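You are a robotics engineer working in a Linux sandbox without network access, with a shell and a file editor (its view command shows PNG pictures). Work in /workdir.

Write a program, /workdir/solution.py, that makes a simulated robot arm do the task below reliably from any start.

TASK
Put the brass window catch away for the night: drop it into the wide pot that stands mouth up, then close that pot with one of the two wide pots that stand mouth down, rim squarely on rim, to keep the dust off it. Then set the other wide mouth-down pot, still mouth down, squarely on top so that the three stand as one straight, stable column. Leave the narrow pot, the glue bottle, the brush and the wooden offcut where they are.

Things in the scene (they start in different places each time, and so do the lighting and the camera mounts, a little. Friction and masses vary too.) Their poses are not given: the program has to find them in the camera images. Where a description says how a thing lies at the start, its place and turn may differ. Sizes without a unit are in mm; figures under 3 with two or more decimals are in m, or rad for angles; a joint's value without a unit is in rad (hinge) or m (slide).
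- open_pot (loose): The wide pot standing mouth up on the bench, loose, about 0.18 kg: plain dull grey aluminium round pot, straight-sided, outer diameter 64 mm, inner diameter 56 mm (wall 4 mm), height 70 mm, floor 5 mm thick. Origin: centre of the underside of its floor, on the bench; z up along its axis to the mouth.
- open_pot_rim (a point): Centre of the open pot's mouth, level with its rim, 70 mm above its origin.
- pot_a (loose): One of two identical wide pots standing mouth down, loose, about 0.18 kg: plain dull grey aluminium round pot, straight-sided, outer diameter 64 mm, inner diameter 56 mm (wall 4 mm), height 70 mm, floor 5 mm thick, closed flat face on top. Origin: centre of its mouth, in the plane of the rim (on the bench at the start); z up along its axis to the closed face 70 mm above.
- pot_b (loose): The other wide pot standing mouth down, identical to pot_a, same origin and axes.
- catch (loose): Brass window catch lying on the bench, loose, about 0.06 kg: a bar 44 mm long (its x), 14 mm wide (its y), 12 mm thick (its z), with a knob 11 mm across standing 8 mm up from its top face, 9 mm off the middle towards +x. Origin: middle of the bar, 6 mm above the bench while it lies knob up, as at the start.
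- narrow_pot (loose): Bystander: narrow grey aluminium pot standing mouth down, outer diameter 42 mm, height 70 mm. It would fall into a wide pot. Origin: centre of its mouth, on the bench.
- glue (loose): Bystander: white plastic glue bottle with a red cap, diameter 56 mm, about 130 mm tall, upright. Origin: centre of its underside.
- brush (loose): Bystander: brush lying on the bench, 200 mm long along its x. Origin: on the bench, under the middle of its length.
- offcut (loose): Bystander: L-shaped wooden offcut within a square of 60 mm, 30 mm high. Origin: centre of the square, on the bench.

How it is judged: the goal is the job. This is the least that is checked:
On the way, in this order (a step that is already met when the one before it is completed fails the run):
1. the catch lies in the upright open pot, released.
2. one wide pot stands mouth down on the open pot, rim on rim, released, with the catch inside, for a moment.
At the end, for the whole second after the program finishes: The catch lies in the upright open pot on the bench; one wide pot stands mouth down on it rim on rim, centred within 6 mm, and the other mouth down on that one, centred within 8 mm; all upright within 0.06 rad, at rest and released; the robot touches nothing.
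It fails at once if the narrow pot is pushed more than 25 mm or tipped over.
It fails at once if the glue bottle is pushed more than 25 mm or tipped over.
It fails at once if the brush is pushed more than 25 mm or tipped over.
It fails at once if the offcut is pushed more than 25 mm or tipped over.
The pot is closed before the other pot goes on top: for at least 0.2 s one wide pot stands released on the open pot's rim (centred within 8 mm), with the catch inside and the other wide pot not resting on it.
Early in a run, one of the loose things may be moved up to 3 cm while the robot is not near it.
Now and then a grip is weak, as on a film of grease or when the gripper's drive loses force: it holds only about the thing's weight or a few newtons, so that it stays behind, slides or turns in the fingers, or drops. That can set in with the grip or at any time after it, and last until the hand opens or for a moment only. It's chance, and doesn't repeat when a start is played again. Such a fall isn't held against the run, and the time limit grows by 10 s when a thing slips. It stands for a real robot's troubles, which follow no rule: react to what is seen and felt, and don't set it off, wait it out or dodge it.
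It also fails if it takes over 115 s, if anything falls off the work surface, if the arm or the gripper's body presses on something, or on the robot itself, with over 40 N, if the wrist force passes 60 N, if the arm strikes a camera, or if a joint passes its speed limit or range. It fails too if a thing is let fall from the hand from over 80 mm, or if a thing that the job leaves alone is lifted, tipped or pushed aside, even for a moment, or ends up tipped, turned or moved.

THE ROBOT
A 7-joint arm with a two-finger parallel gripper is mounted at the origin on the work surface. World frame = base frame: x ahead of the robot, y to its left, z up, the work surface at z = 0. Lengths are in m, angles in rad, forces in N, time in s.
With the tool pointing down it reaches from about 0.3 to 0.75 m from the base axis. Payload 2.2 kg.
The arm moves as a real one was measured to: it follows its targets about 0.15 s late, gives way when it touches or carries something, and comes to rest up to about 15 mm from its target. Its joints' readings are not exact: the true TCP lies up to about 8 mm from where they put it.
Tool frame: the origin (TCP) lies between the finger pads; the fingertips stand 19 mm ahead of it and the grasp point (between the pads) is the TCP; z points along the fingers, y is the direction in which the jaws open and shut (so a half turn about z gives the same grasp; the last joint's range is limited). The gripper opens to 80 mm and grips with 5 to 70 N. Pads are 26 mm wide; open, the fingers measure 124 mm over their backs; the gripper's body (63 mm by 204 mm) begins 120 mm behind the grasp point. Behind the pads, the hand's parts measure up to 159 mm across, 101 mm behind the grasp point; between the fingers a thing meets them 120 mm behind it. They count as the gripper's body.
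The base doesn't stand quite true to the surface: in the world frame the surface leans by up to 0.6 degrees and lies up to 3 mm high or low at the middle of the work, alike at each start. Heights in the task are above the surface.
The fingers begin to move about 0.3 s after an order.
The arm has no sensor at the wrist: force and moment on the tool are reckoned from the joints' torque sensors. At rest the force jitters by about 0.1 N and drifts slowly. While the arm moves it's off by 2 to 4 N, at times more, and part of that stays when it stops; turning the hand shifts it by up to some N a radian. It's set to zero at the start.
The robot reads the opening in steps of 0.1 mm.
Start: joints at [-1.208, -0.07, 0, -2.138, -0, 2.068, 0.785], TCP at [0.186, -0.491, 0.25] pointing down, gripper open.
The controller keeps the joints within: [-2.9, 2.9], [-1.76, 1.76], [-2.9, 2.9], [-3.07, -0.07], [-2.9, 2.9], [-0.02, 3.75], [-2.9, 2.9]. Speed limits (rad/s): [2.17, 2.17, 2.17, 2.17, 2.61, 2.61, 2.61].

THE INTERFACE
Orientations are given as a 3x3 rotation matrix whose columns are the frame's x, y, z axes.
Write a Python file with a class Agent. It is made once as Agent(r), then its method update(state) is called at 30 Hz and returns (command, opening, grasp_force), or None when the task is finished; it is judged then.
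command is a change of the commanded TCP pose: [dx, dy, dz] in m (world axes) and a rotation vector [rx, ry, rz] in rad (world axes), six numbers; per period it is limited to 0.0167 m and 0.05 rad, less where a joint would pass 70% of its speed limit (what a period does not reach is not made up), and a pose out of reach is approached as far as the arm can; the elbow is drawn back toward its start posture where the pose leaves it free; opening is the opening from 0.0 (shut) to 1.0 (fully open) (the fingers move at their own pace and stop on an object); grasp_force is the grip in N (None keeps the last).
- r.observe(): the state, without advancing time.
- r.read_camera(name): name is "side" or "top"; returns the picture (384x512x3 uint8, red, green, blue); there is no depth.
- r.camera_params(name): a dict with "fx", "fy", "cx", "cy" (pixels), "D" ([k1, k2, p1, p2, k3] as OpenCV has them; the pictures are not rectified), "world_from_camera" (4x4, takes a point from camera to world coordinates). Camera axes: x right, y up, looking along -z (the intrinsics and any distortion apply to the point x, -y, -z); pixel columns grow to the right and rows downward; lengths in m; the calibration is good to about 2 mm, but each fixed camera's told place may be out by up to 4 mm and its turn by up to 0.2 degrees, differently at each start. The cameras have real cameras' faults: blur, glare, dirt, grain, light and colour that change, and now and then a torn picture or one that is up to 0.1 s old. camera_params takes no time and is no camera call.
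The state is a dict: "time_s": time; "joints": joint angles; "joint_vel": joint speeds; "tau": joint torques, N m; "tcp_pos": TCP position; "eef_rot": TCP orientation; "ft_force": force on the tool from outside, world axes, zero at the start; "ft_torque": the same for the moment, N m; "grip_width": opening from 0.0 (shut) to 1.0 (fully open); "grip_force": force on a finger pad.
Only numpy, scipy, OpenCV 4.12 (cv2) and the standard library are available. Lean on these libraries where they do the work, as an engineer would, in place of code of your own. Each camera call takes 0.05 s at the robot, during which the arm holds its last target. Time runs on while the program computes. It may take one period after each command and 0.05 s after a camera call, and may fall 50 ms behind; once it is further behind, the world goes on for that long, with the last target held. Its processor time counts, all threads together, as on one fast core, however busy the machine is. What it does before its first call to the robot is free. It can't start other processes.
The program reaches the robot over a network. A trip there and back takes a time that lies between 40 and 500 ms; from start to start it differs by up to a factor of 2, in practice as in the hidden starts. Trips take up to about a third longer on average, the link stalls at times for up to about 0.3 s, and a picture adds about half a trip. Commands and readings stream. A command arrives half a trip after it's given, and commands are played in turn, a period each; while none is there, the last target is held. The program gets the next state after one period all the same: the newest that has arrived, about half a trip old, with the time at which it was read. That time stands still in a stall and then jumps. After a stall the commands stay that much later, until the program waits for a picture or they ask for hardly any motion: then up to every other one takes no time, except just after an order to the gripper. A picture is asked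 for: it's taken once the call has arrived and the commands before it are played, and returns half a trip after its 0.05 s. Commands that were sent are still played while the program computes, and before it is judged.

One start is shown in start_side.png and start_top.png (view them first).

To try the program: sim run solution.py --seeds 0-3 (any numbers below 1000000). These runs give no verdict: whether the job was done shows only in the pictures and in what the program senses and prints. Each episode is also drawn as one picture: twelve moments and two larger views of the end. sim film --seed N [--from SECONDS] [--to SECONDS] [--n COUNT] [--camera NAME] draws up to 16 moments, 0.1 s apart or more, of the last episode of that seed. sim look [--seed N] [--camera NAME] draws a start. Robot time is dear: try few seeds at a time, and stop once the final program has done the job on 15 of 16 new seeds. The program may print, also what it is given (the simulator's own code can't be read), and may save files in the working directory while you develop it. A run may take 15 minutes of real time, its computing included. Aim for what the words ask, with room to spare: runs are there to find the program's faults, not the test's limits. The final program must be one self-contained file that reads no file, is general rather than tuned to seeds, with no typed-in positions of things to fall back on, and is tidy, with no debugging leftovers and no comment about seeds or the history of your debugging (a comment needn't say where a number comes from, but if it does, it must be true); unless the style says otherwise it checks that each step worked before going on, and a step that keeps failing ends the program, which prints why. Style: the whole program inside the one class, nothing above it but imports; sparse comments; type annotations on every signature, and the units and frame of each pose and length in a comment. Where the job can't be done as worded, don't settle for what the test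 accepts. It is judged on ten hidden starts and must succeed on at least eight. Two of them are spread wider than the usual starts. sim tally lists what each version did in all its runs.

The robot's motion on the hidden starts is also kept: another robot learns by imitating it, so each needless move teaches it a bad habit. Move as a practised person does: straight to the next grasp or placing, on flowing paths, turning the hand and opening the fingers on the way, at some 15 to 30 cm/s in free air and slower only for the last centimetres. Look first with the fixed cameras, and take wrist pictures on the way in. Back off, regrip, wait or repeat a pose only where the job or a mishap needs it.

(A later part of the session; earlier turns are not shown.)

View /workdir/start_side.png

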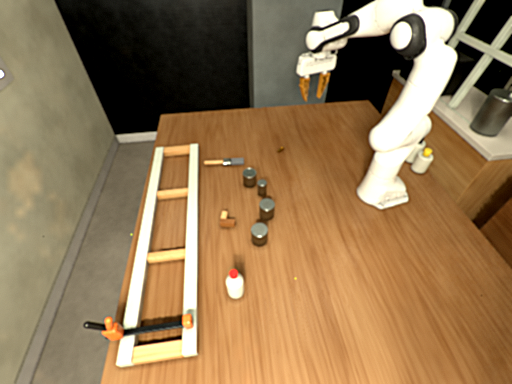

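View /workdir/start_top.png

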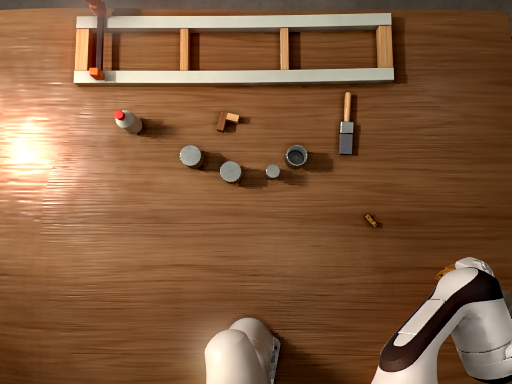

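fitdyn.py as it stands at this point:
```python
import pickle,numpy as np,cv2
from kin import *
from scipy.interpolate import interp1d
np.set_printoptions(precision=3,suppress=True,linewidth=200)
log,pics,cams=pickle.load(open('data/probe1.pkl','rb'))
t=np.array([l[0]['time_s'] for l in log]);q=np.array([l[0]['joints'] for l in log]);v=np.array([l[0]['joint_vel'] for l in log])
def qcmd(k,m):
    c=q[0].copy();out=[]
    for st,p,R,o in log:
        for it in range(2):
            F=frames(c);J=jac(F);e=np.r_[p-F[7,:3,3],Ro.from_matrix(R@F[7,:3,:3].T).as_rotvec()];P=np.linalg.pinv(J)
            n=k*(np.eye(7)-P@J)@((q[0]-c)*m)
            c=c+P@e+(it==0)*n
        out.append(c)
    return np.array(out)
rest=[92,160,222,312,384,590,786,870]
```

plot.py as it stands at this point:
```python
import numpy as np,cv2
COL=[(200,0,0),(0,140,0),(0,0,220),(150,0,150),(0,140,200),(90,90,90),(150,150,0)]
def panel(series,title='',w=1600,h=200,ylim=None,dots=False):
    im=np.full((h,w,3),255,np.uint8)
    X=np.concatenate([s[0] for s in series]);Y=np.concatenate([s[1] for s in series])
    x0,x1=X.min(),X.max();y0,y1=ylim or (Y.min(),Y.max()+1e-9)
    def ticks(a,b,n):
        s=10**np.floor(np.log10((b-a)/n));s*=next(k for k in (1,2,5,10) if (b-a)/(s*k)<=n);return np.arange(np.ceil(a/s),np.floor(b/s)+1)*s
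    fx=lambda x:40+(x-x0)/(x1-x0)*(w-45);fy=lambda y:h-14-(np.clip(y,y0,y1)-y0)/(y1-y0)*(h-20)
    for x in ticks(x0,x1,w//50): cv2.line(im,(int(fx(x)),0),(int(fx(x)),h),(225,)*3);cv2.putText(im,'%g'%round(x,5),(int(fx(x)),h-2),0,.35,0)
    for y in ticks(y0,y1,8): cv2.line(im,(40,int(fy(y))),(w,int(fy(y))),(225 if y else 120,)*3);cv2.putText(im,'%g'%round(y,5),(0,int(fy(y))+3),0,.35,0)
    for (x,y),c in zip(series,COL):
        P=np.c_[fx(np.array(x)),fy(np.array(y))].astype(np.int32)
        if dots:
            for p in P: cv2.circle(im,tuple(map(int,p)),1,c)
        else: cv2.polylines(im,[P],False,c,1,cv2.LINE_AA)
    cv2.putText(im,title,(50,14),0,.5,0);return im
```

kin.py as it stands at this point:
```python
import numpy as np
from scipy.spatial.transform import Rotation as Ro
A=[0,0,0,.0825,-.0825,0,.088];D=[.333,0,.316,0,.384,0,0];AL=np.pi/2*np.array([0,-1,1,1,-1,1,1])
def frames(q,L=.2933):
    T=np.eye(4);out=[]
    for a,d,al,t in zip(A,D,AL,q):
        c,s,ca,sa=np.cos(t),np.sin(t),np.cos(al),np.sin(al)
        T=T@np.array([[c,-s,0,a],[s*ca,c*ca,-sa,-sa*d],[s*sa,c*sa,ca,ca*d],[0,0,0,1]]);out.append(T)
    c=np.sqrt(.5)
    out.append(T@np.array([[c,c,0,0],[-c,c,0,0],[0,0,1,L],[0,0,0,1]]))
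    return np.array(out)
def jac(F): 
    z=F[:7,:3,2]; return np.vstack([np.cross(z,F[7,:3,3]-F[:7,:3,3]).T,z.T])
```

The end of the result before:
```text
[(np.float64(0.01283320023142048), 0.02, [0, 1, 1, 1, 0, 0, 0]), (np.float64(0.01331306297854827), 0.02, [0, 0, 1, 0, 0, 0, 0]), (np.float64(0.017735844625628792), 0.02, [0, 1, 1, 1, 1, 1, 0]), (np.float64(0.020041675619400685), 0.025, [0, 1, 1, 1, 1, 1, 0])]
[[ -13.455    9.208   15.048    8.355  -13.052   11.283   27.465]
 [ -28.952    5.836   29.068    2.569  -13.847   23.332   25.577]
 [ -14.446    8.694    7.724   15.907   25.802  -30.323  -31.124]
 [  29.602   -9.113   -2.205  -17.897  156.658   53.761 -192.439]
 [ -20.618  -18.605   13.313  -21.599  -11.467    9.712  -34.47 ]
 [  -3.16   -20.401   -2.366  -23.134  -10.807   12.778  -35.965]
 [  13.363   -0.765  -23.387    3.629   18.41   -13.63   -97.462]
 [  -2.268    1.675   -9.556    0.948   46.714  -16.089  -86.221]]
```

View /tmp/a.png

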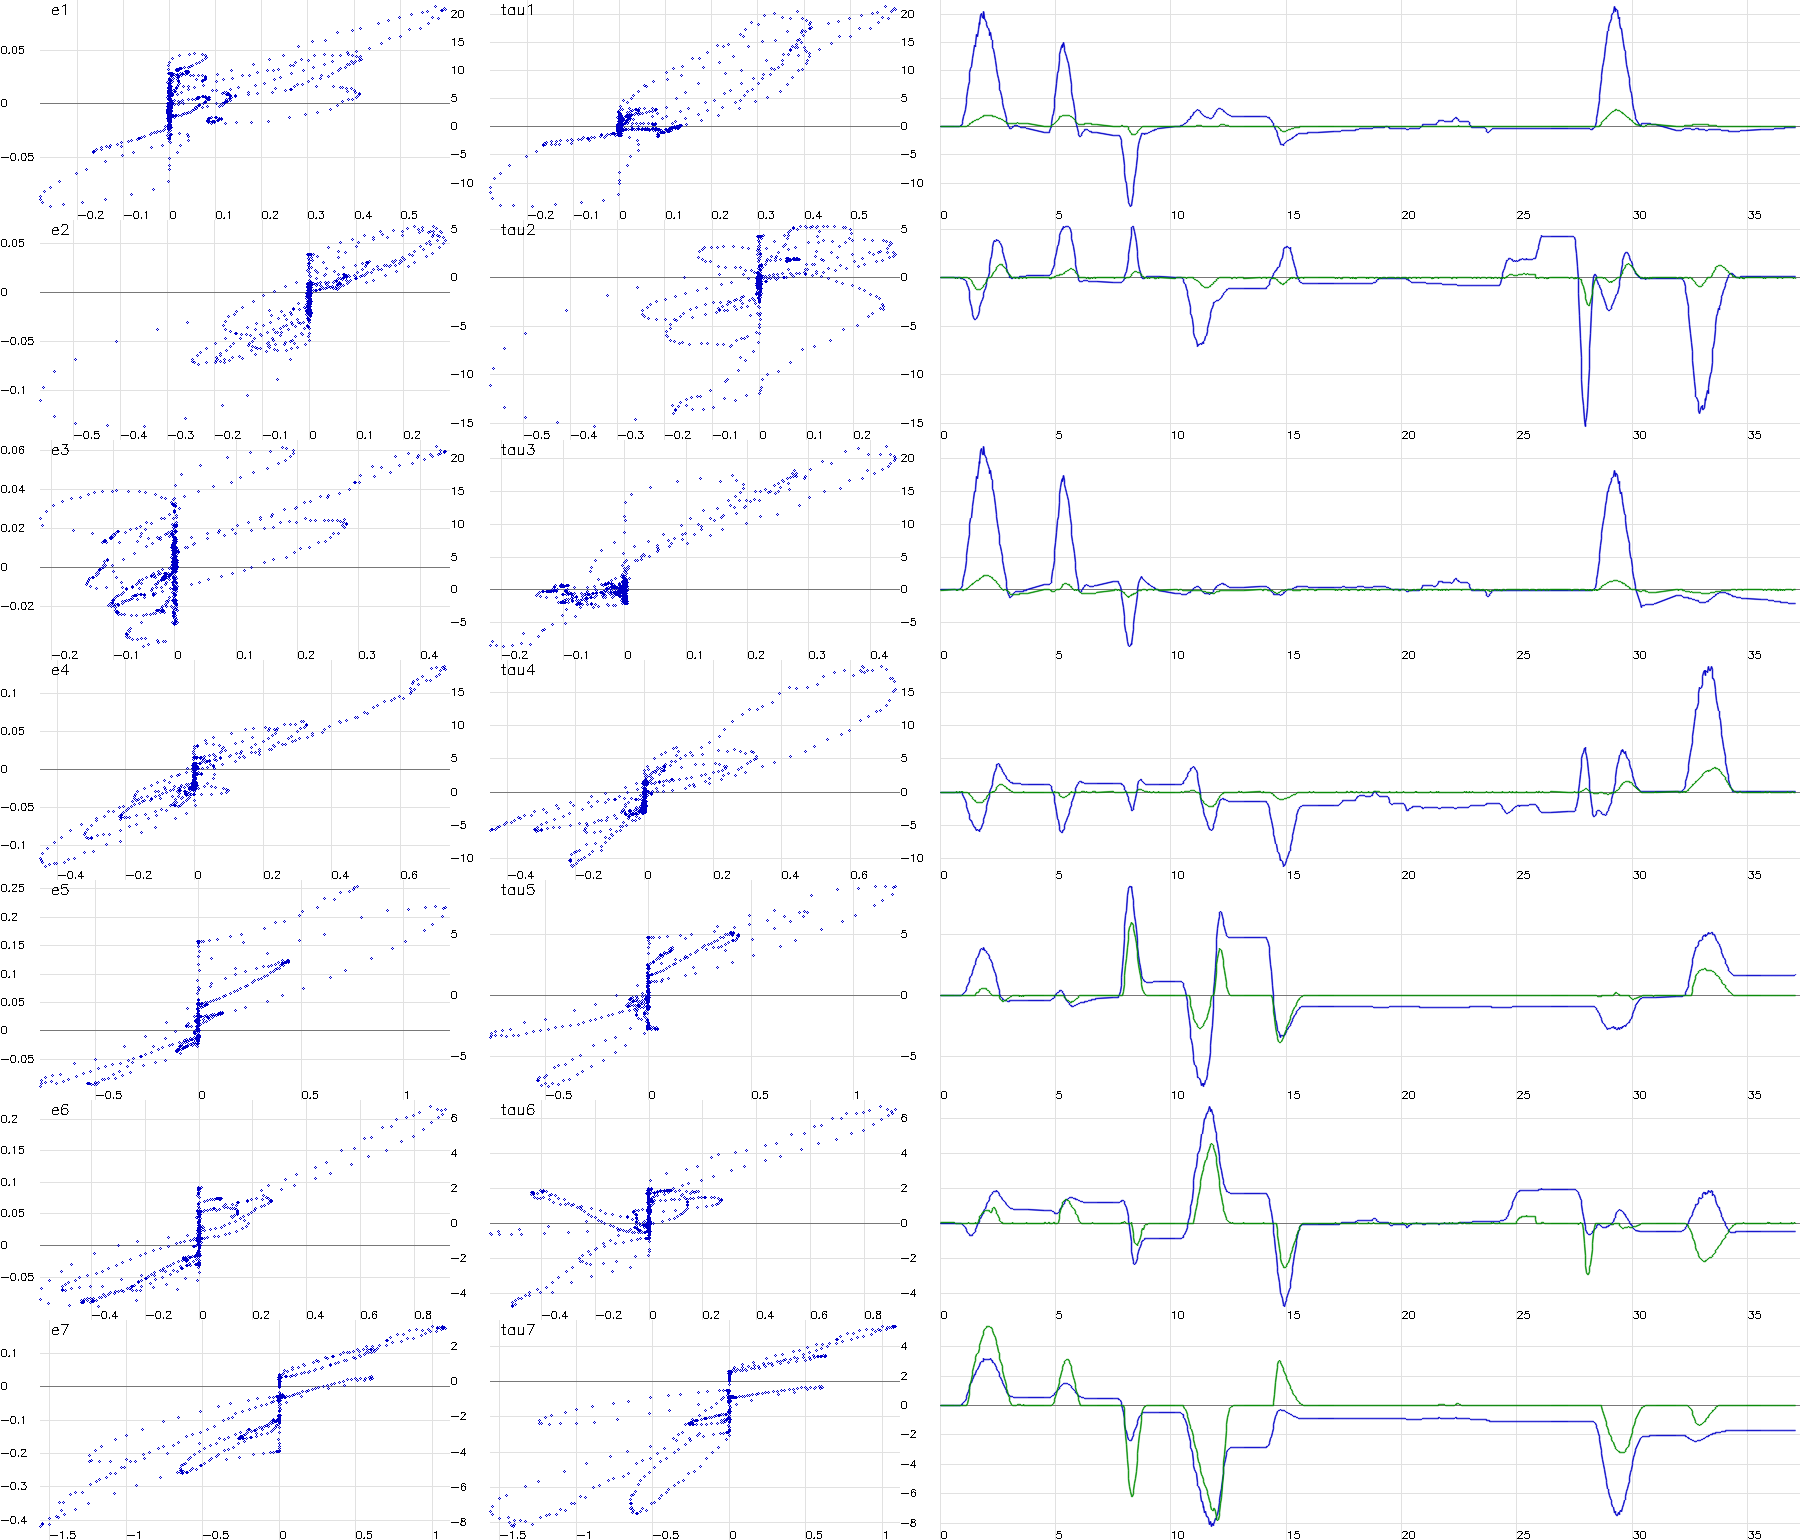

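```bash
cd /workdir; cat >> kin.py <<'E'
MS=[4.97,.647,3.229,3.588,1.226,1.667,.736,.85]
CM=np.array([[.004,.002,-.048],[-.003,-.029,.003],[.0275,.039,-.0665],[-.053,.104,.027],[-.012,.041,-.038],[.06,-.014,-.0105],[.0105,-.004,.0616],[0,0,-.15]])
IN=np.array([[.7,.7,.009],[.008,.028,.026],[.037,.036,.011],[.026,.02,.028],[.036,.029,.009],[.002,.004,.005],[.0125,.01,.005],[.003,.002,.002]])
def mass(F):
    M=np.zeros((7,7));z=F[:7,:3,2]
    for i in range(8):
        R=F[i,:3,:3];c=F[i,:3,3]+R@CM[i];k=(np.arange(7)<=i)
        Jv=np.cross(z,c-F[:7,:3,3]).T*k;Jw=z.T*k
        M+=MS[i]*Jv.T@Jv+Jw.T@R@np.diag(IN[i])@R.T@Jw
    return M
E
cat > fit2.py <<'E'
from fitdyn import *
import fitdyn
from plot import *
from scipy.optimize import least_squares
R=Ro.from_matrix(log[0][2]);L2=[log[0]]
for a,b in zip(log,log[1:]):
    w=Ro.from_matrix(b[2]@a[2].T).as_rotvec();w*=min(1,.05/(np.linalg.norm(w)+1e-12));R=Ro.from_rotvec(w)*R;L2.append((b[0],b[1],R.as_matrix(),b[3]))
fitdyn.log=L2
c=qcmd(.02,np.array([0,0,1,0,0,0,0]));print((c[np.array(rest)-11]-q[rest])*1e3)
tc=t.copy();j=np.where(np.diff(t)>.4)[0];tc[j]=t[j+1]-1/30
for a,b in zip(np.r_[0,j],np.r_[j,len(t)]):
    if b>a: tc[a:b]=np.median(tc[a:b]-np.arange(b-a)/30)+np.arange(b-a)/30
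cf=interp1d(tc,c,axis=0,bounds_error=False,fill_value=(c[0],c[-1]))
Fs=[frames(x) for x in q];Ms=np.array([mass(F) for F in Fs]);Jt=np.array([jac(F) for F in Fs]);Jf=np.array([jac(frames(x,.107)) for x in q])
dt=.01;ts=np.arange(0,t[-1],dt);idx=np.clip(np.searchsorted(t,ts),0,len(t)-1)
def sim(P):
    B=len(P);E=np.exp(P);f=E[:,:7]*[.8,1,.8,1,.6,.4,.4];kq=E[:,7:14]*[40,30,50,25,35,25,10];dq=E[:,14:21]*[4,6,5,5,3,2,1]
    kx=np.repeat(E[:,21:23]*[750,15],3,1);dx=np.repeat(E[:,23:25]*[37,2],3,1);arm=E[:,25]*.15;dl=E[:,26]*.23
    C=cf(ts[:,None]-dl);x=np.tile(q[0],(B,1));u=x*0;lam=x*0;out=[];I=np.eye(7);last=-1
    for n,i in enumerate(idx):
        if i!=last:
            J=Jf[i];K=kq[:,None]*I+(J.T*kx[:,None])@J;Dm=dq[:,None]*I+(J.T*dx[:,None])@J;M=Ms[i]+arm[:,None,None]*I;W=np.linalg.inv(M+dt*Dm)*dt;last=i
        tq=(K@(C[n]-x)[...,None]-Dm@u[...,None])[...,0]+lam
        u=u+(W@tq[...,None])[...,0]
        for it in range(5):
            for k in range(7):
                l=np.clip(lam[:,k]-u[:,k]/W[:,k,k],-f[:,k],f[:,k]);u+=W[:,:,k]*(l-lam[:,k])[:,None];lam[:,k]=l
        x=x+dt*u;out.append(x)
    X=interp1d(ts+dt,np.array(out),axis=0,bounds_error=False,fill_value='extrapolate')(t)
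    return np.einsum('tij,tbj->bti',Jt,X-q[:,None])
w=1/(1+np.linalg.norm(np.einsum('tij,tj->ti',Jt[:,:3],v),axis=1)/.1)*((t<25.6)|(t>28))
def res(P): return np.c_[(sim(P)*w[:,None]*[1e3,1e3,1e3,200,200,100]).reshape(len(P),-1),P*8]
def jc(p):
    r=res(np.vstack([p,p+.02*np.eye(27)]));return (r[1:]-r[0]).T/.02
p=np.zeros(27);e0=sim(p[None])[0]
s=least_squares(lambda p:res(p[None])[0],p,jc,max_nfev=15,loss='soft_l1');E=np.exp(s.x);print(E[:7]*[.8,1,.8,1,.6,.4,.4],E[7:14],E[14:21],E[21:],sep='\n');np.save('data/dyn.npy',E)
e=sim(s.x[None])[0]
cv2.imwrite('/tmp/a.png',np.vstack([panel([(t,x[:,k+i]*1e3) for i in range(3)],'',ylim=(-l,l)) for x in (e0,e) for k,l in ((0,8),(3,40))]))
E
time python3 fit2.py
```

View /tmp/a.png

```text
[[-14.277   9.2    15.866   8.355 -13.023  11.283  27.443]
 [-30.333   5.874  30.454   2.571 -14.024  23.328  25.704]
 [-17.373   8.743  10.703  15.859  25.343 -30.104 -30.816]
 [  7.843 -11.851  -2.024 -14.074  22.874  21.53  -23.33 ]
 [-12.226  -6.744   6.539   2.294 -25.497 -27.84   34.259]
 [ -0.487  -8.518  -3.225   0.79  -23.274 -24.822  31.534]
 [  8.523   8.111 -10.369  18.845 -18.766 -35.356  -5.111]
 [ -3.295  13.057  -1.547  25.369  15.172 -34.726  -7.485]]
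[0.842 0.675 0.769 0.839 1.228 1.006 0.532]
[0.908 0.727 0.783 0.942 1.479 0.902 0.817]
[2.155 1.062 1.025 1.453 2.013 1.162 1.055]
[0.87  1.198 1.003 1.198 0.839 1.218]

real	0m29.945s
user	0m33.449s
sys	0m0.158s
```

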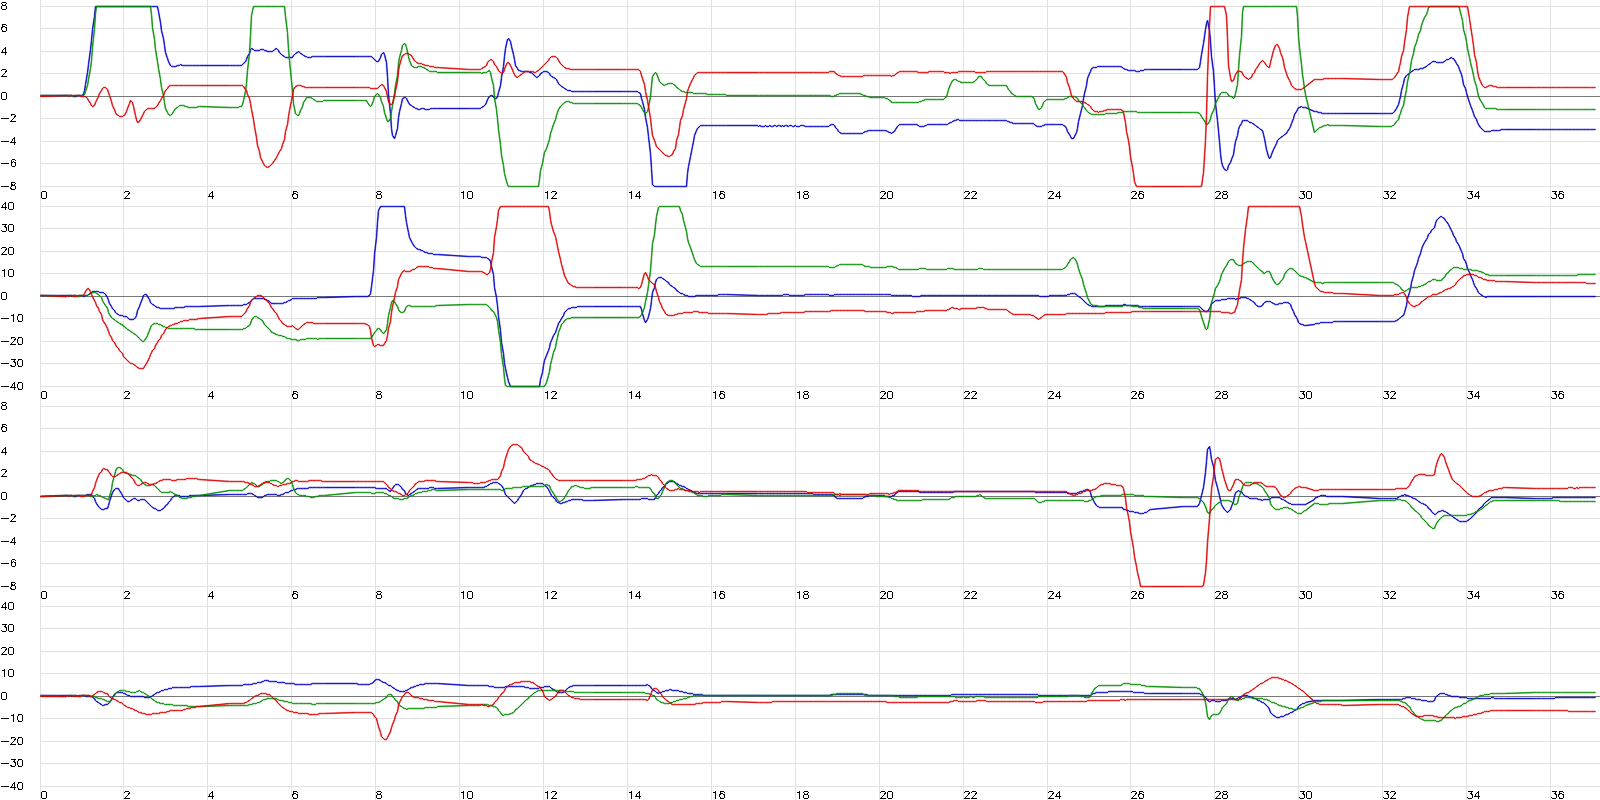

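```bash
cd /workdir; cat > vis.py <<'E'
import pickle,numpy as np,cv2,glob
from scipy import ndimage as ni
np.set_printoptions(precision=2,suppress=True,linewidth=200)
def scenes():
    log,pics,cams=pickle.load(open('data/probe1.pkl','rb'))
    yield 0,cams,pics[0]
    for s in (1,4,5,7,9,11,13,14,18,20,21):
        d,st=pickle.load(open(f'data/start/s{s}.pkl','rb'))
        yield s,{n:d[n][0] for n in d},dict({n:d[n][1] for n in d},st=st)
def proj(c,P):
    T=c['world_from_camera'];p=(P-T[:3,3])@T[:3,:3]*[1,-1,-1];u=p[...,:2]/p[...,2:];r=(u**2).sum(-1,keepdims=True)
    return u*(1+c['D'][0]*r+c['D'][1]*r*r)*[c['fx'],c['fy']]+[c['cx'],c['cy']]
S=.002
GX,GY=np.meshgrid(np.arange(.8,.26,-S),np.arange(.48,-.52,-S),indexing='ij')
def rect(c,im,z): return cv2.remap(im,proj(c,np.dstack([GX,GY,GX*0+z])).astype('f'),None,cv2.INTER_LINEAR,borderMode=cv2.BORDER_REPLICATE)
def grey(im):
    f=cv2.GaussianBlur(im.astype('f'),(0,0),.8)+6;return np.log(f[...,2]/f[...,0])
def ring(g,r):
    gx,gy=cv2.Sobel(g,-1,1,0),cv2.Sobel(g,-1,0,1);m=np.hypot(gx,gy);m=m+1.5*cv2.blur(m,(61,61))+.01
    y,x=np.mgrid[-22:23,-22:23];d=np.hypot(x,y)+1e-6;w=np.exp(-.5*((d-r/S)/.9)**2);w/=w.sum()
    return -(cv2.filter2D(gx/m,-1,w*x/d)+cv2.filter2D(gy/m,-1,w*y/d))
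def peaks(s,n):
    i,j=np.nonzero(s==ni.maximum_filter(s,31));o=np.argsort(-s[i,j])[:n];return [(s[a,b],GX[a,b],GY[a,b]) for a,b in zip(i[o],j[o])]
E
python3 - <<'E'
from vis import *
rows=[]
for s,c,p in scenes():
    g={n:rect(c[n],grey(p[n]),.07) for n in c}
    for n in c:
        print(s,n,*['%.2f(%.0f,%.0f)'%(a,x*1e3,y*1e3) for a,x,y in peaks(ring(g[n],.032),5)],'|',*['%.2f(%.0f,%.0f)'%(a,x*1e3,y*1e3) for a,x,y in peaks(ring(g[n],.021),3)])
    if s in (4,7,9,11,13,20):
        f=cv2.GaussianBlur(p['top'].astype('f'),(0,0),.8)+6;L=np.log(rect(c['top'],f,.012));a=L[...,1]-L[...,0];b=L[...,2]-L[...,1]
        a-=cv2.blur(a,(61,61));b-=cv2.blur(b,(61,61))
        u=lambda x:cv2.cvtColor(np.clip(x,0,255).astype('uint8'),8)
        rows.append(np.hstack([rect(c['top'],p['top'],.012)[...,::-1],u(200+g['top']*150),u(200+g['side']*150),u(100+250*(a*1.3-b))]))
cv2.imwrite('/tmp/a.png',np.vstack(rows))
E
```

View /tmp/a.png

```text
0 top 0.76(514,346) 0.75(616,-170) 0.75(566,-254) 0.49(662,272) 0.32(400,20) | 0.80(610,50) 0.53(570,-378) 0.46(630,-366)
0 side 0.72(508,342) 0.64(610,-162) 0.59(564,-244) 0.48(590,-314) 0.47(666,316) | 0.73(604,54) 0.47(492,-28) 0.44(656,280)
1 top 0.76(556,-94) 0.74(526,-296) 0.73(588,154) 0.40(630,272) 0.32(576,-362) | 0.78(426,274) 0.53(568,-370) 0.52(626,-352)
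1 side 0.65(590,152) 0.62(560,-92) 0.56(530,-292) 0.47(634,296) 0.45(598,-314) | 0.67(428,268) 0.44(638,-294) 0.43(560,-102)
4 top 0.76(582,-90) 0.75(604,84) 0.70(594,254) 0.38(612,328) 0.34(790,-420) | 0.80(470,60) 0.53(590,-326) 0.45(650,-310)
4 side 0.64(586,-82) 0.62(596,256) 0.59(620,-260) 0.58(608,90) 0.47(628,368) | 0.64(476,66) 0.49(728,12) 0.48(608,-264)
5 top 0.78(430,-136) 0.75(534,-128) 0.73(372,358) 0.38(590,-300) 0.29(684,-64) | 0.79(676,-52) 0.56(572,-302) 0.42(544,-138)
5 side 0.70(370,358) 0.66(432,-130) 0.64(536,-120) 0.54(600,-244) 0.42(662,348) | 0.72(678,-44) 0.48(590,-238) 0.46(664,364)
7 top 0.78(440,-112) 0.75(648,38) 0.75(562,82) 0.45(576,268) 0.31(552,-366) | 0.80(474,270) 0.54(538,-372) 0.47(600,-374)
7 side 0.72(564,86) 0.72(444,-106) 0.70(652,40) 0.56(568,-310) 0.50(588,298) | 0.78(476,272) 0.47(590,322) 0.46(554,-310)
9 top 0.65(498,-206) 0.60(524,30) 0.55(440,132) 0.32(792,406) 0.31(672,266) | 0.64(502,-54) 0.46(588,-298) 0.40(650,-302)
9 side 0.71(436,138) 0.68(498,-194) 0.65(518,36) 0.53(612,-228) 0.49(654,-232) | 0.69(500,-44) 0.46(600,-226) 0.45(664,-230)
11 top 0.67(498,-18) 0.59(412,-162) 0.42(432,-254) 0.35(558,154) 0.31(628,-436) | 0.51(530,-362) 0.43(446,302) 0.35(788,-452)
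11 side 0.68(566,152) 0.68(506,-18) 0.63(418,-162) 0.56(602,358) 0.54(564,-304) | 0.72(452,298) 0.49(702,-330) 0.48(604,376)
13 top 0.70(556,122) 0.68(496,-80) 0.66(596,-106) 0.48(666,308) 0.36(476,164) | 0.69(484,166) 0.48(578,-318) 0.42(634,-350)
13 side 0.59(550,122) 0.56(492,-80) 0.55(592,-104) 0.52(598,-266) 0.47(636,-288) | 0.58(480,166) 0.54(476,334) 0.49(724,-338)
14 top 0.76(454,76) 0.74(536,-320) 0.71(574,372) 0.49(660,308) 0.37(696,-304) | 0.67(640,-102) 0.53(504,-194) 0.46(566,-188)
14 side 0.69(576,368) 0.68(458,76) 0.65(540,-318) 0.52(530,-140) 0.45(570,-138) | 0.52(644,-98) 0.47(518,-140) 0.47(702,-286)
18 top 0.71(462,-198) 0.67(438,66) 0.65(680,136) 0.29(596,188) 0.27(504,208) | 0.63(474,264) 0.50(592,-316) 0.41(654,-310)
18 side 0.70(438,74) 0.69(678,140) 0.69(464,-186) 0.53(614,-248) 0.47(656,-246) | 0.73(472,268) 0.48(546,-78) 0.48(604,-248)
20 top 0.73(440,-154) 0.72(606,112) 0.62(550,-370) 0.41(584,312) 0.33(500,-436) | 0.75(488,74) 0.52(490,-426) 0.46(546,-450)
20 side 0.69(610,114) 0.63(446,-150) 0.47(588,338) 0.45(516,-368) 0.41(558,-374) | 0.67(492,76) 0.54(482,296) 0.46(560,-284)
21 top 0.75(382,214) 0.75(586,-164) 0.73(476,336) 0.42(602,274) 0.36(554,-280) | 0.79(654,92) 0.53(542,-286) 0.50(606,-298)
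21 side 0.67(470,332) 0.61(378,210) 0.56(580,-156) 0.47(600,-240) 0.46(604,308) | 0.69(648,94) 0.44(614,-236) 0.42(604,322)
```

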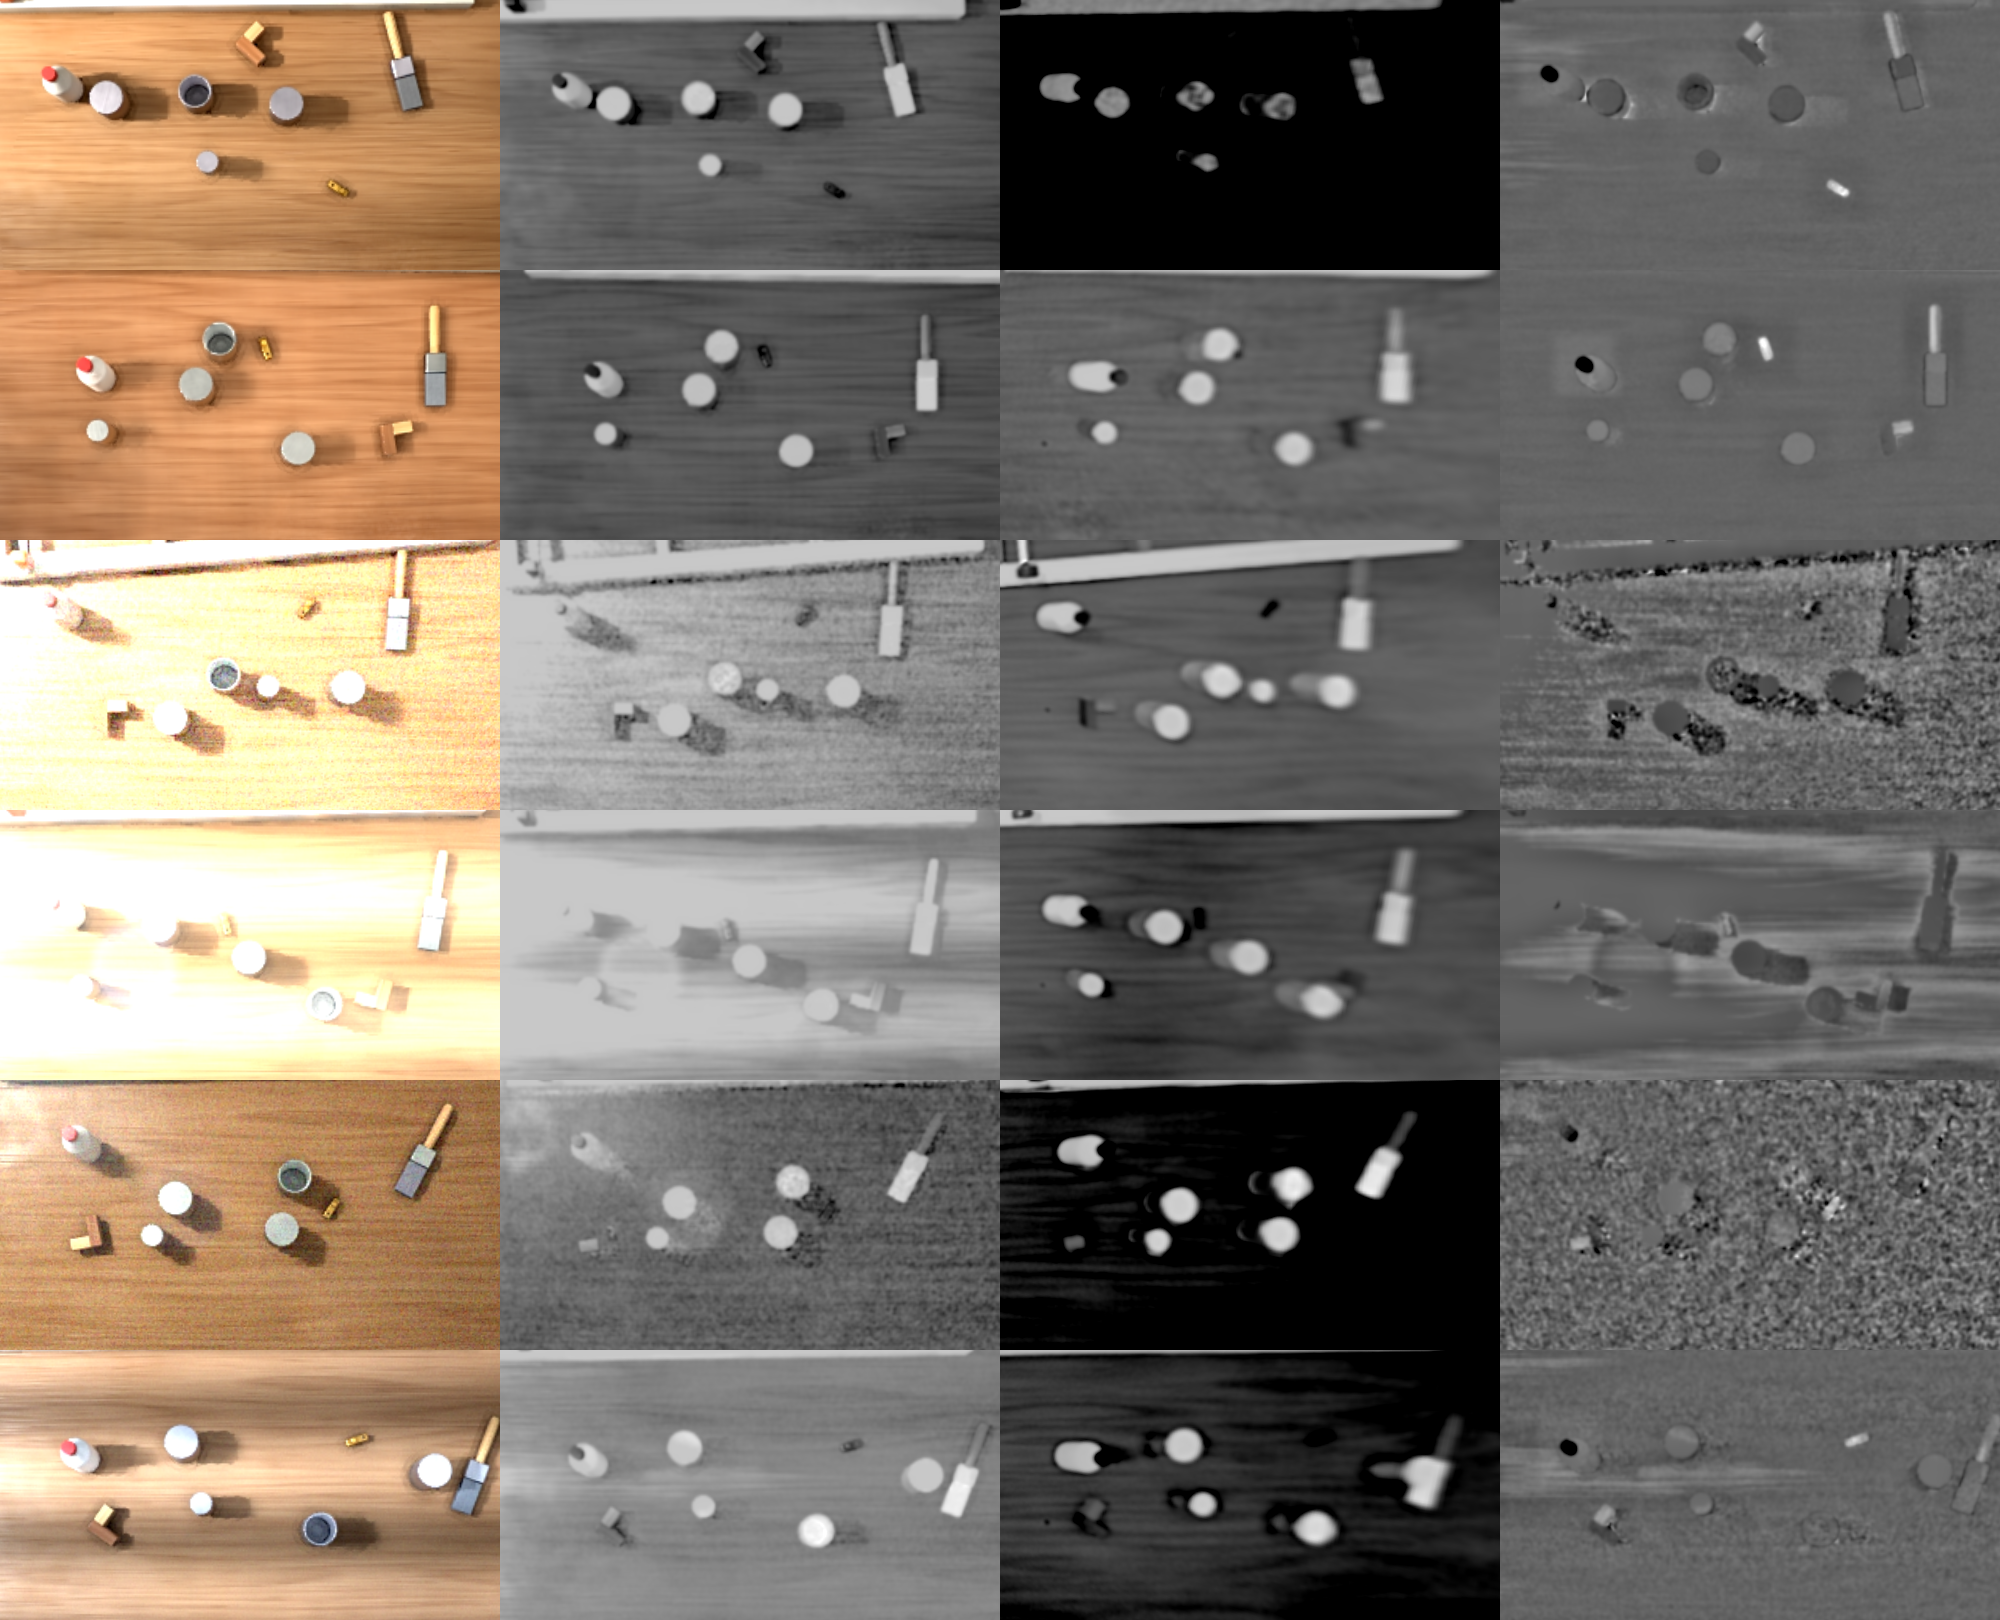

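```bash
cd /workdir; (for s in $(seq 24 63); do f=$(sim look --seed $s --camera top| sed 's/picture: //'); mv $f data/look/top_$s.png; done); rm pics/look_*
cat >> vis.py <<'E'
def yel(f): L=np.log(f+8); return 2*L[...,1]-L[...,0]-L[...,2]
def boxk(a,u0,v0,hu,hv,n=19):
    y,x=np.mgrid[-n:n+1,-n:n+1]*-2.;u=y*np.cos(a)+x*np.sin(a);v=-y*np.sin(a)+x*np.cos(a)
    k=np.clip((hu-abs(u-u0))/2+.5,0,1)*np.clip((hv-abs(v-v0))/2+.5,0,1);return (k/k.sum()).astype('f')
AN=np.arange(12)*np.pi/12
KS=[[boxk(a,*b) for b in ((0,0,21,6),(0,14,21,5),(0,-14,21,5),(30,0,5,10),(-30,0,5,10))] for a in AN]
def catchmap(c,im):
    r=rect(c,im,.011).astype('f');o=[]
    for ks in KS:
        y=[yel(cv2.filter2D(r,-1,k)) for k in ks];o.append(y[0]-.5*np.max(y[1:],0)-.5*np.mean(y[1:],0))
    return np.array(o)
E
python3 - <<'E'
from vis import *
from kin import *
sc=list(scenes());C=sc[0][1]['top'];tiles=[]
for s,c,p in sc:
    m={n:catchmap(c[n],p[n]) for n in c}
    print(s,*[n+' '+' '.join('%.2f(%.0f,%.0f)'%(a,x*1e3,y*1e3) for a,x,y in peaks(m[n].max(0),3)) for n in c])
for s in range(64):
    im=cv2.imread(f'data/look/top_{s}.png')[...,::-1].copy();m=catchmap(C,im);pk=peaks(m.max(0),2)
    r=rect(C,im,.07);P=peaks(ring(rect(C,grey(im),.07),.032),4)
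    cut=lambda r,x,y:cv2.getRectSubPix(r,(48,48),((.48-y)/S,(.8-x)/S))
    y,x=np.mgrid[-23.5:24,-23.5:24]*2;d=np.hypot(x,y);op=[]
    for _,a,b in P[:3]:
        L=cut(r,a,b).mean(2);op.append(np.log(L[(d>26)&(d<30)].mean()/np.percentile(cv2.GaussianBlur(L,(0,0),1.5)[d<24],25)))
    print(s,'%.2f %.2f'%(pk[0][0],pk[1][0]),np.array(P)[:,0],np.sort(op),'d=%.0f'%min(1e3*np.hypot(a-pk[0][1],b-pk[0][2]) for _,a,b in P[:3]))
    tiles.append(np.hstack([cut(rect(C,im,.011),*pk[0][1:])]+[cut(r,*P[i][1:]) for i in np.argsort(op)]))
cv2.imwrite('/tmp/a.png',np.vstack([np.hstack(tiles[i*8:i*8+8]) for i in range(8)])[...,::-1])
log,pics,cams=pickle.load(open('data/probe1.pkl','rb'));rows=[]
for n in cams:
  o=[]
  for p in pics[:8]:
    F=frames(p['st']['joints']);u,v=np.meshgrid(*[np.arange(-60,60,.6)/1e3]*2);ex=F[5,:3,0];ey=F[5,:3,2]
    P=F[6,:3,3]-.08*F[6,:3,2]-v[...,None]*ex+u[...,None]*ey
    im=cv2.remap(p[n],proj(cams[n],P).astype('f'),None,cv2.INTER_CUBIC);cv2.drawMarker(im,(100,100),(0,255,0),0,200);o.append(im)
  rows.append(np.hstack(o))
cv2.imwrite('/tmp/b.png',np.vstack(rows)[...,::-1])
E
```

View /tmp/a.png

View /tmp/b.png

```text
0 top 0.17(482,24) 0.11(690,286) 0.11(702,358) side 0.45(480,32) 0.41(456,344) 0.16(648,184)
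1 top 0.31(700,-44) 0.13(638,270) 0.10(626,318) side 0.37(400,272) 0.36(548,150) 0.35(800,220)
4 top 0.43(422,-196) 0.16(568,232) 0.15(736,-24) side 0.52(766,-234) 0.49(512,44) 0.48(742,-298)
5 top 0.41(382,212) 0.10(674,68) 0.08(740,-374) side 0.49(384,216) 0.32(800,432) 0.15(690,60)
7 top 0.46(644,-50) 0.15(662,-384) 0.15(706,-384) side 0.26(646,-52) 0.19(430,374) 0.15(486,-340)
9 top 0.19(762,-330) 0.16(478,-274) 0.15(662,-130) side 0.56(664,-118) 0.22(746,400) 0.16(610,272)
11 top 0.13(588,252) 0.12(534,22) 0.10(444,-120) side 0.48(582,32) 0.26(572,262) 0.20(780,-14)
13 top 0.27(550,-184) 0.18(456,-126) 0.18(474,318) side 0.49(530,-126) 0.47(632,222) 0.44(542,-190)
14 top 0.39(580,14) 0.13(702,164) 0.13(708,294) side 0.19(584,12) 0.18(620,-196) 0.14(668,-194)
18 top 0.17(578,-20) 0.14(496,-162) 0.11(668,190) side 0.37(580,-8) 0.15(658,240) 0.11(708,-314)
20 top 0.32(620,-232) 0.13(470,274) 0.12(598,-486) side 0.48(624,-230) 0.39(594,222) 0.28(606,-452)
21 top 0.37(498,-186) 0.16(464,304) 0.12(390,180) side 0.49(498,-182) 0.32(382,-518) 0.30(600,-148)
0 0.17 0.11 [0.76 0.75 0.75 0.49] [-0.03 -0.01  0.43] d=236
1 0.30 0.13 [0.76 0.74 0.74 0.39] [-0.05  0.    0.7 ] d=149
2 0.56 0.52 [0.69 0.67 0.67 0.39] [-0.02  0.    1.44] d=378
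3 0.35 0.27 [0.76 0.76 0.76 0.41] [-0.07 -0.05  0.66] d=141
4 0.44 0.15 [0.77 0.76 0.74 0.48] [-0.12 -0.06  0.93] d=186
5 0.41 0.10 [0.78 0.75 0.74 0.38] [-0.03 -0.02  0.64] d=144
6 0.38 0.34 [0.69 0.68 0.67 0.46] [-0.03 -0.03  0.5 ] d=315
7 0.46 0.14 [0.78 0.76 0.75 0.45] [-0.02 -0.02  0.66] d=88
8 0.36 0.32 [0.75 0.75 0.72 0.48] [-0.03 -0.    0.41] d=239
9 0.22 0.18 [0.66 0.58 0.56 0.33] [-0.04 -0.01  0.48] d=179
10 0.45 0.19 [0.76 0.74 0.74 0.45] [-0.04 -0.01  0.5 ] d=133
11 0.15 0.13 [0.64 0.57 0.45 0.4 ] [-0.01 -0.01  0.03] d=87
12 0.31 0.16 [0.75 0.72 0.69 0.34] [-0.02 -0.    0.85] d=218
13 0.30 0.24 [0.71 0.69 0.68 0.44] [-0.05 -0.04  0.64] d=92
14 0.37 0.18 [0.77 0.74 0.7  0.46] [-0.04  0.02  1.01] d=140
15 0.39 0.38 [0.77 0.77 0.77 0.51] [-0.08 -0.03  0.73] d=167
16 0.35 0.33 [0.72 0.69 0.69 0.37] [-0.04 -0.02  0.67] d=188
17 0.32 0.15 [0.77 0.77 0.75 0.46] [-0.03  0.01  0.64] d=214
18 0.16 0.14 [0.72 0.68 0.65 0.29] [-0.03 -0.02  0.59] d=163
19 0.37 0.12 [0.77 0.77 0.77 0.37] [-0.07 -0.01  0.92] d=120
20 0.30 0.17 [0.73 0.71 0.7  0.4 ] [-0.05  0.    0.45] d=152
21 0.37 0.13 [0.75 0.75 0.72 0.42] [-0.04 -0.    0.78] d=89
22 0.48 0.16 [0.74 0.71 0.68 0.49] [-0.03  0.02  0.54] d=187
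23 0.36 0.21 [0.78 0.77 0.75 0.42] [-0.05 -0.05  0.79] d=321
24 0.39 0.36 [0.75 0.72 0.7  0.37] [-0.1  -0.04  0.84] d=192
25 0.40 0.21 [0.75 0.75 0.73 0.33] [-0.05 -0.04  0.93] d=104
26 0.31 0.12 [0.75 0.71 0.67 0.48] [-0.03 -0.01  1.02] d=188
27 0.31 0.15 [0.77 0.75 0.71 0.51] [-0.05 -0.03  0.34] d=359
28 0.41 0.16 [0.77 0.77 0.77 0.47] [-0.03 -0.02  0.36] d=260
29 0.48 0.20 [0.77 0.76 0.76 0.41] [-0.03 -0.01  0.42] d=158
30 0.46 0.42 [0.74 0.73 0.72 0.4 ] [-0.07 -0.01  0.83] d=239
31 0.27 0.26 [0.72 0.69 0.69 0.39] [-0.01 -0.01  0.83] d=490
32 0.41 0.11 [0.77 0.76 0.75 0.38] [-0.02  0.02  0.93] d=230
33 0.35 0.30 [0.73 0.73 0.69 0.39] [-0.04 -0.02  1.1 ] d=263
34 0.31 0.28 [0.78 0.75 0.74 0.47] [-0.08 -0.04  1.06] d=126
35 0.43 0.11 [0.75 0.72 0.71 0.39] [-0.05  0.    1.03] d=149
36 0.36 0.14 [0.79 0.79 0.76 0.5 ] [-0.02 -0.01  0.55] d=135
37 0.20 0.16 [0.74 0.72 0.7  0.41] [-0.05  0.01  0.7 ] d=171
38 0.37 0.33 [0.76 0.71 0.7  0.33] [-0.07 -0.    0.41] d=250
39 0.35 0.11 [0.76 0.76 0.74 0.42] [-0.07 -0.07  0.71] d=152
40 0.41 0.12 [0.78 0.78 0.77 0.49] [-0.07 -0.05  0.67] d=305
41 0.27 0.20 [0.79 0.78 0.75 0.43] [-0.03 -0.02  0.5 ] d=139
42 0.39 0.30 [0.76 0.75 0.74 0.34] [-0.01  0.    0.78] d=123
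43 0.39 0.29 [0.76 0.73 0.71 0.45] [-0.06  0.01  0.74] d=219
44 0.33 0.15 [0.79 0.76 0.75 0.4 ] [-0.05 -0.01  0.58] d=108
45 0.29 0.13 [0.75 0.75 0.74 0.49] [-0.02  0.    0.37] d=178
46 0.38 0.31 [0.74 0.73 0.7  0.39] [-0.   -0.    1.04] d=84
47 0.42 0.33 [0.74 0.73 0.71 0.5 ] [-0.03 -0.    0.76] d=48
48 0.28 0.13 [0.76 0.76 0.74 0.49] [-0.05 -0.03  0.52] d=77
49 0.45 0.16 [0.75 0.73 0.7  0.36] [-0.04 -0.01  0.85] d=217
50 0.36 0.20 [0.75 0.74 0.71 0.44] [-0.01 -0.    0.69] d=114
51 0.41 0.22 [0.77 0.76 0.76 0.42] [-0.04  0.04  0.47] d=117
52 0.31 0.13 [0.78 0.77 0.76 0.46] [-0.04 -0.    0.3 ] d=176
53 0.33 0.26 [0.76 0.76 0.74 0.41] [-0.05 -0.02  0.73] d=284
54 0.31 0.12 [0.73 0.72 0.7  0.49] [-0.01 -0.01  0.25] d=154
55 0.33 0.20 [0.76 0.74 0.69 0.4 ] [-0.05 -0.    0.94] d=89
56 0.19 0.12 [0.7  0.7  0.62 0.27] [-0.02 -0.01  0.37] d=82
57 0.41 0.15 [0.77 0.76 0.75 0.38] [-0.03 -0.02  0.86] d=122
58 0.31 0.20 [0.77 0.73 0.7  0.39] [-0.07 -0.06  0.83] d=156
59 0.30 0.12 [0.79 0.78 0.78 0.47] [-0.02  0.01  0.46] d=88
60 0.37 0.31 [0.76 0.76 0.76 0.37] [-0.12 -0.07  0.86] d=250
61 0.40 0.19 [0.73 0.7  0.69 0.43] [-0.04 -0.03  1.11] d=202
62 0.37 0.15 [0.79 0.79 0.76 0.44] [-0.04 -0.02  0.25] d=149
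63 0.39 0.14 [0.75 0.73 0.7  0.49] [-0.03 -0.01  0.87] d=193
```

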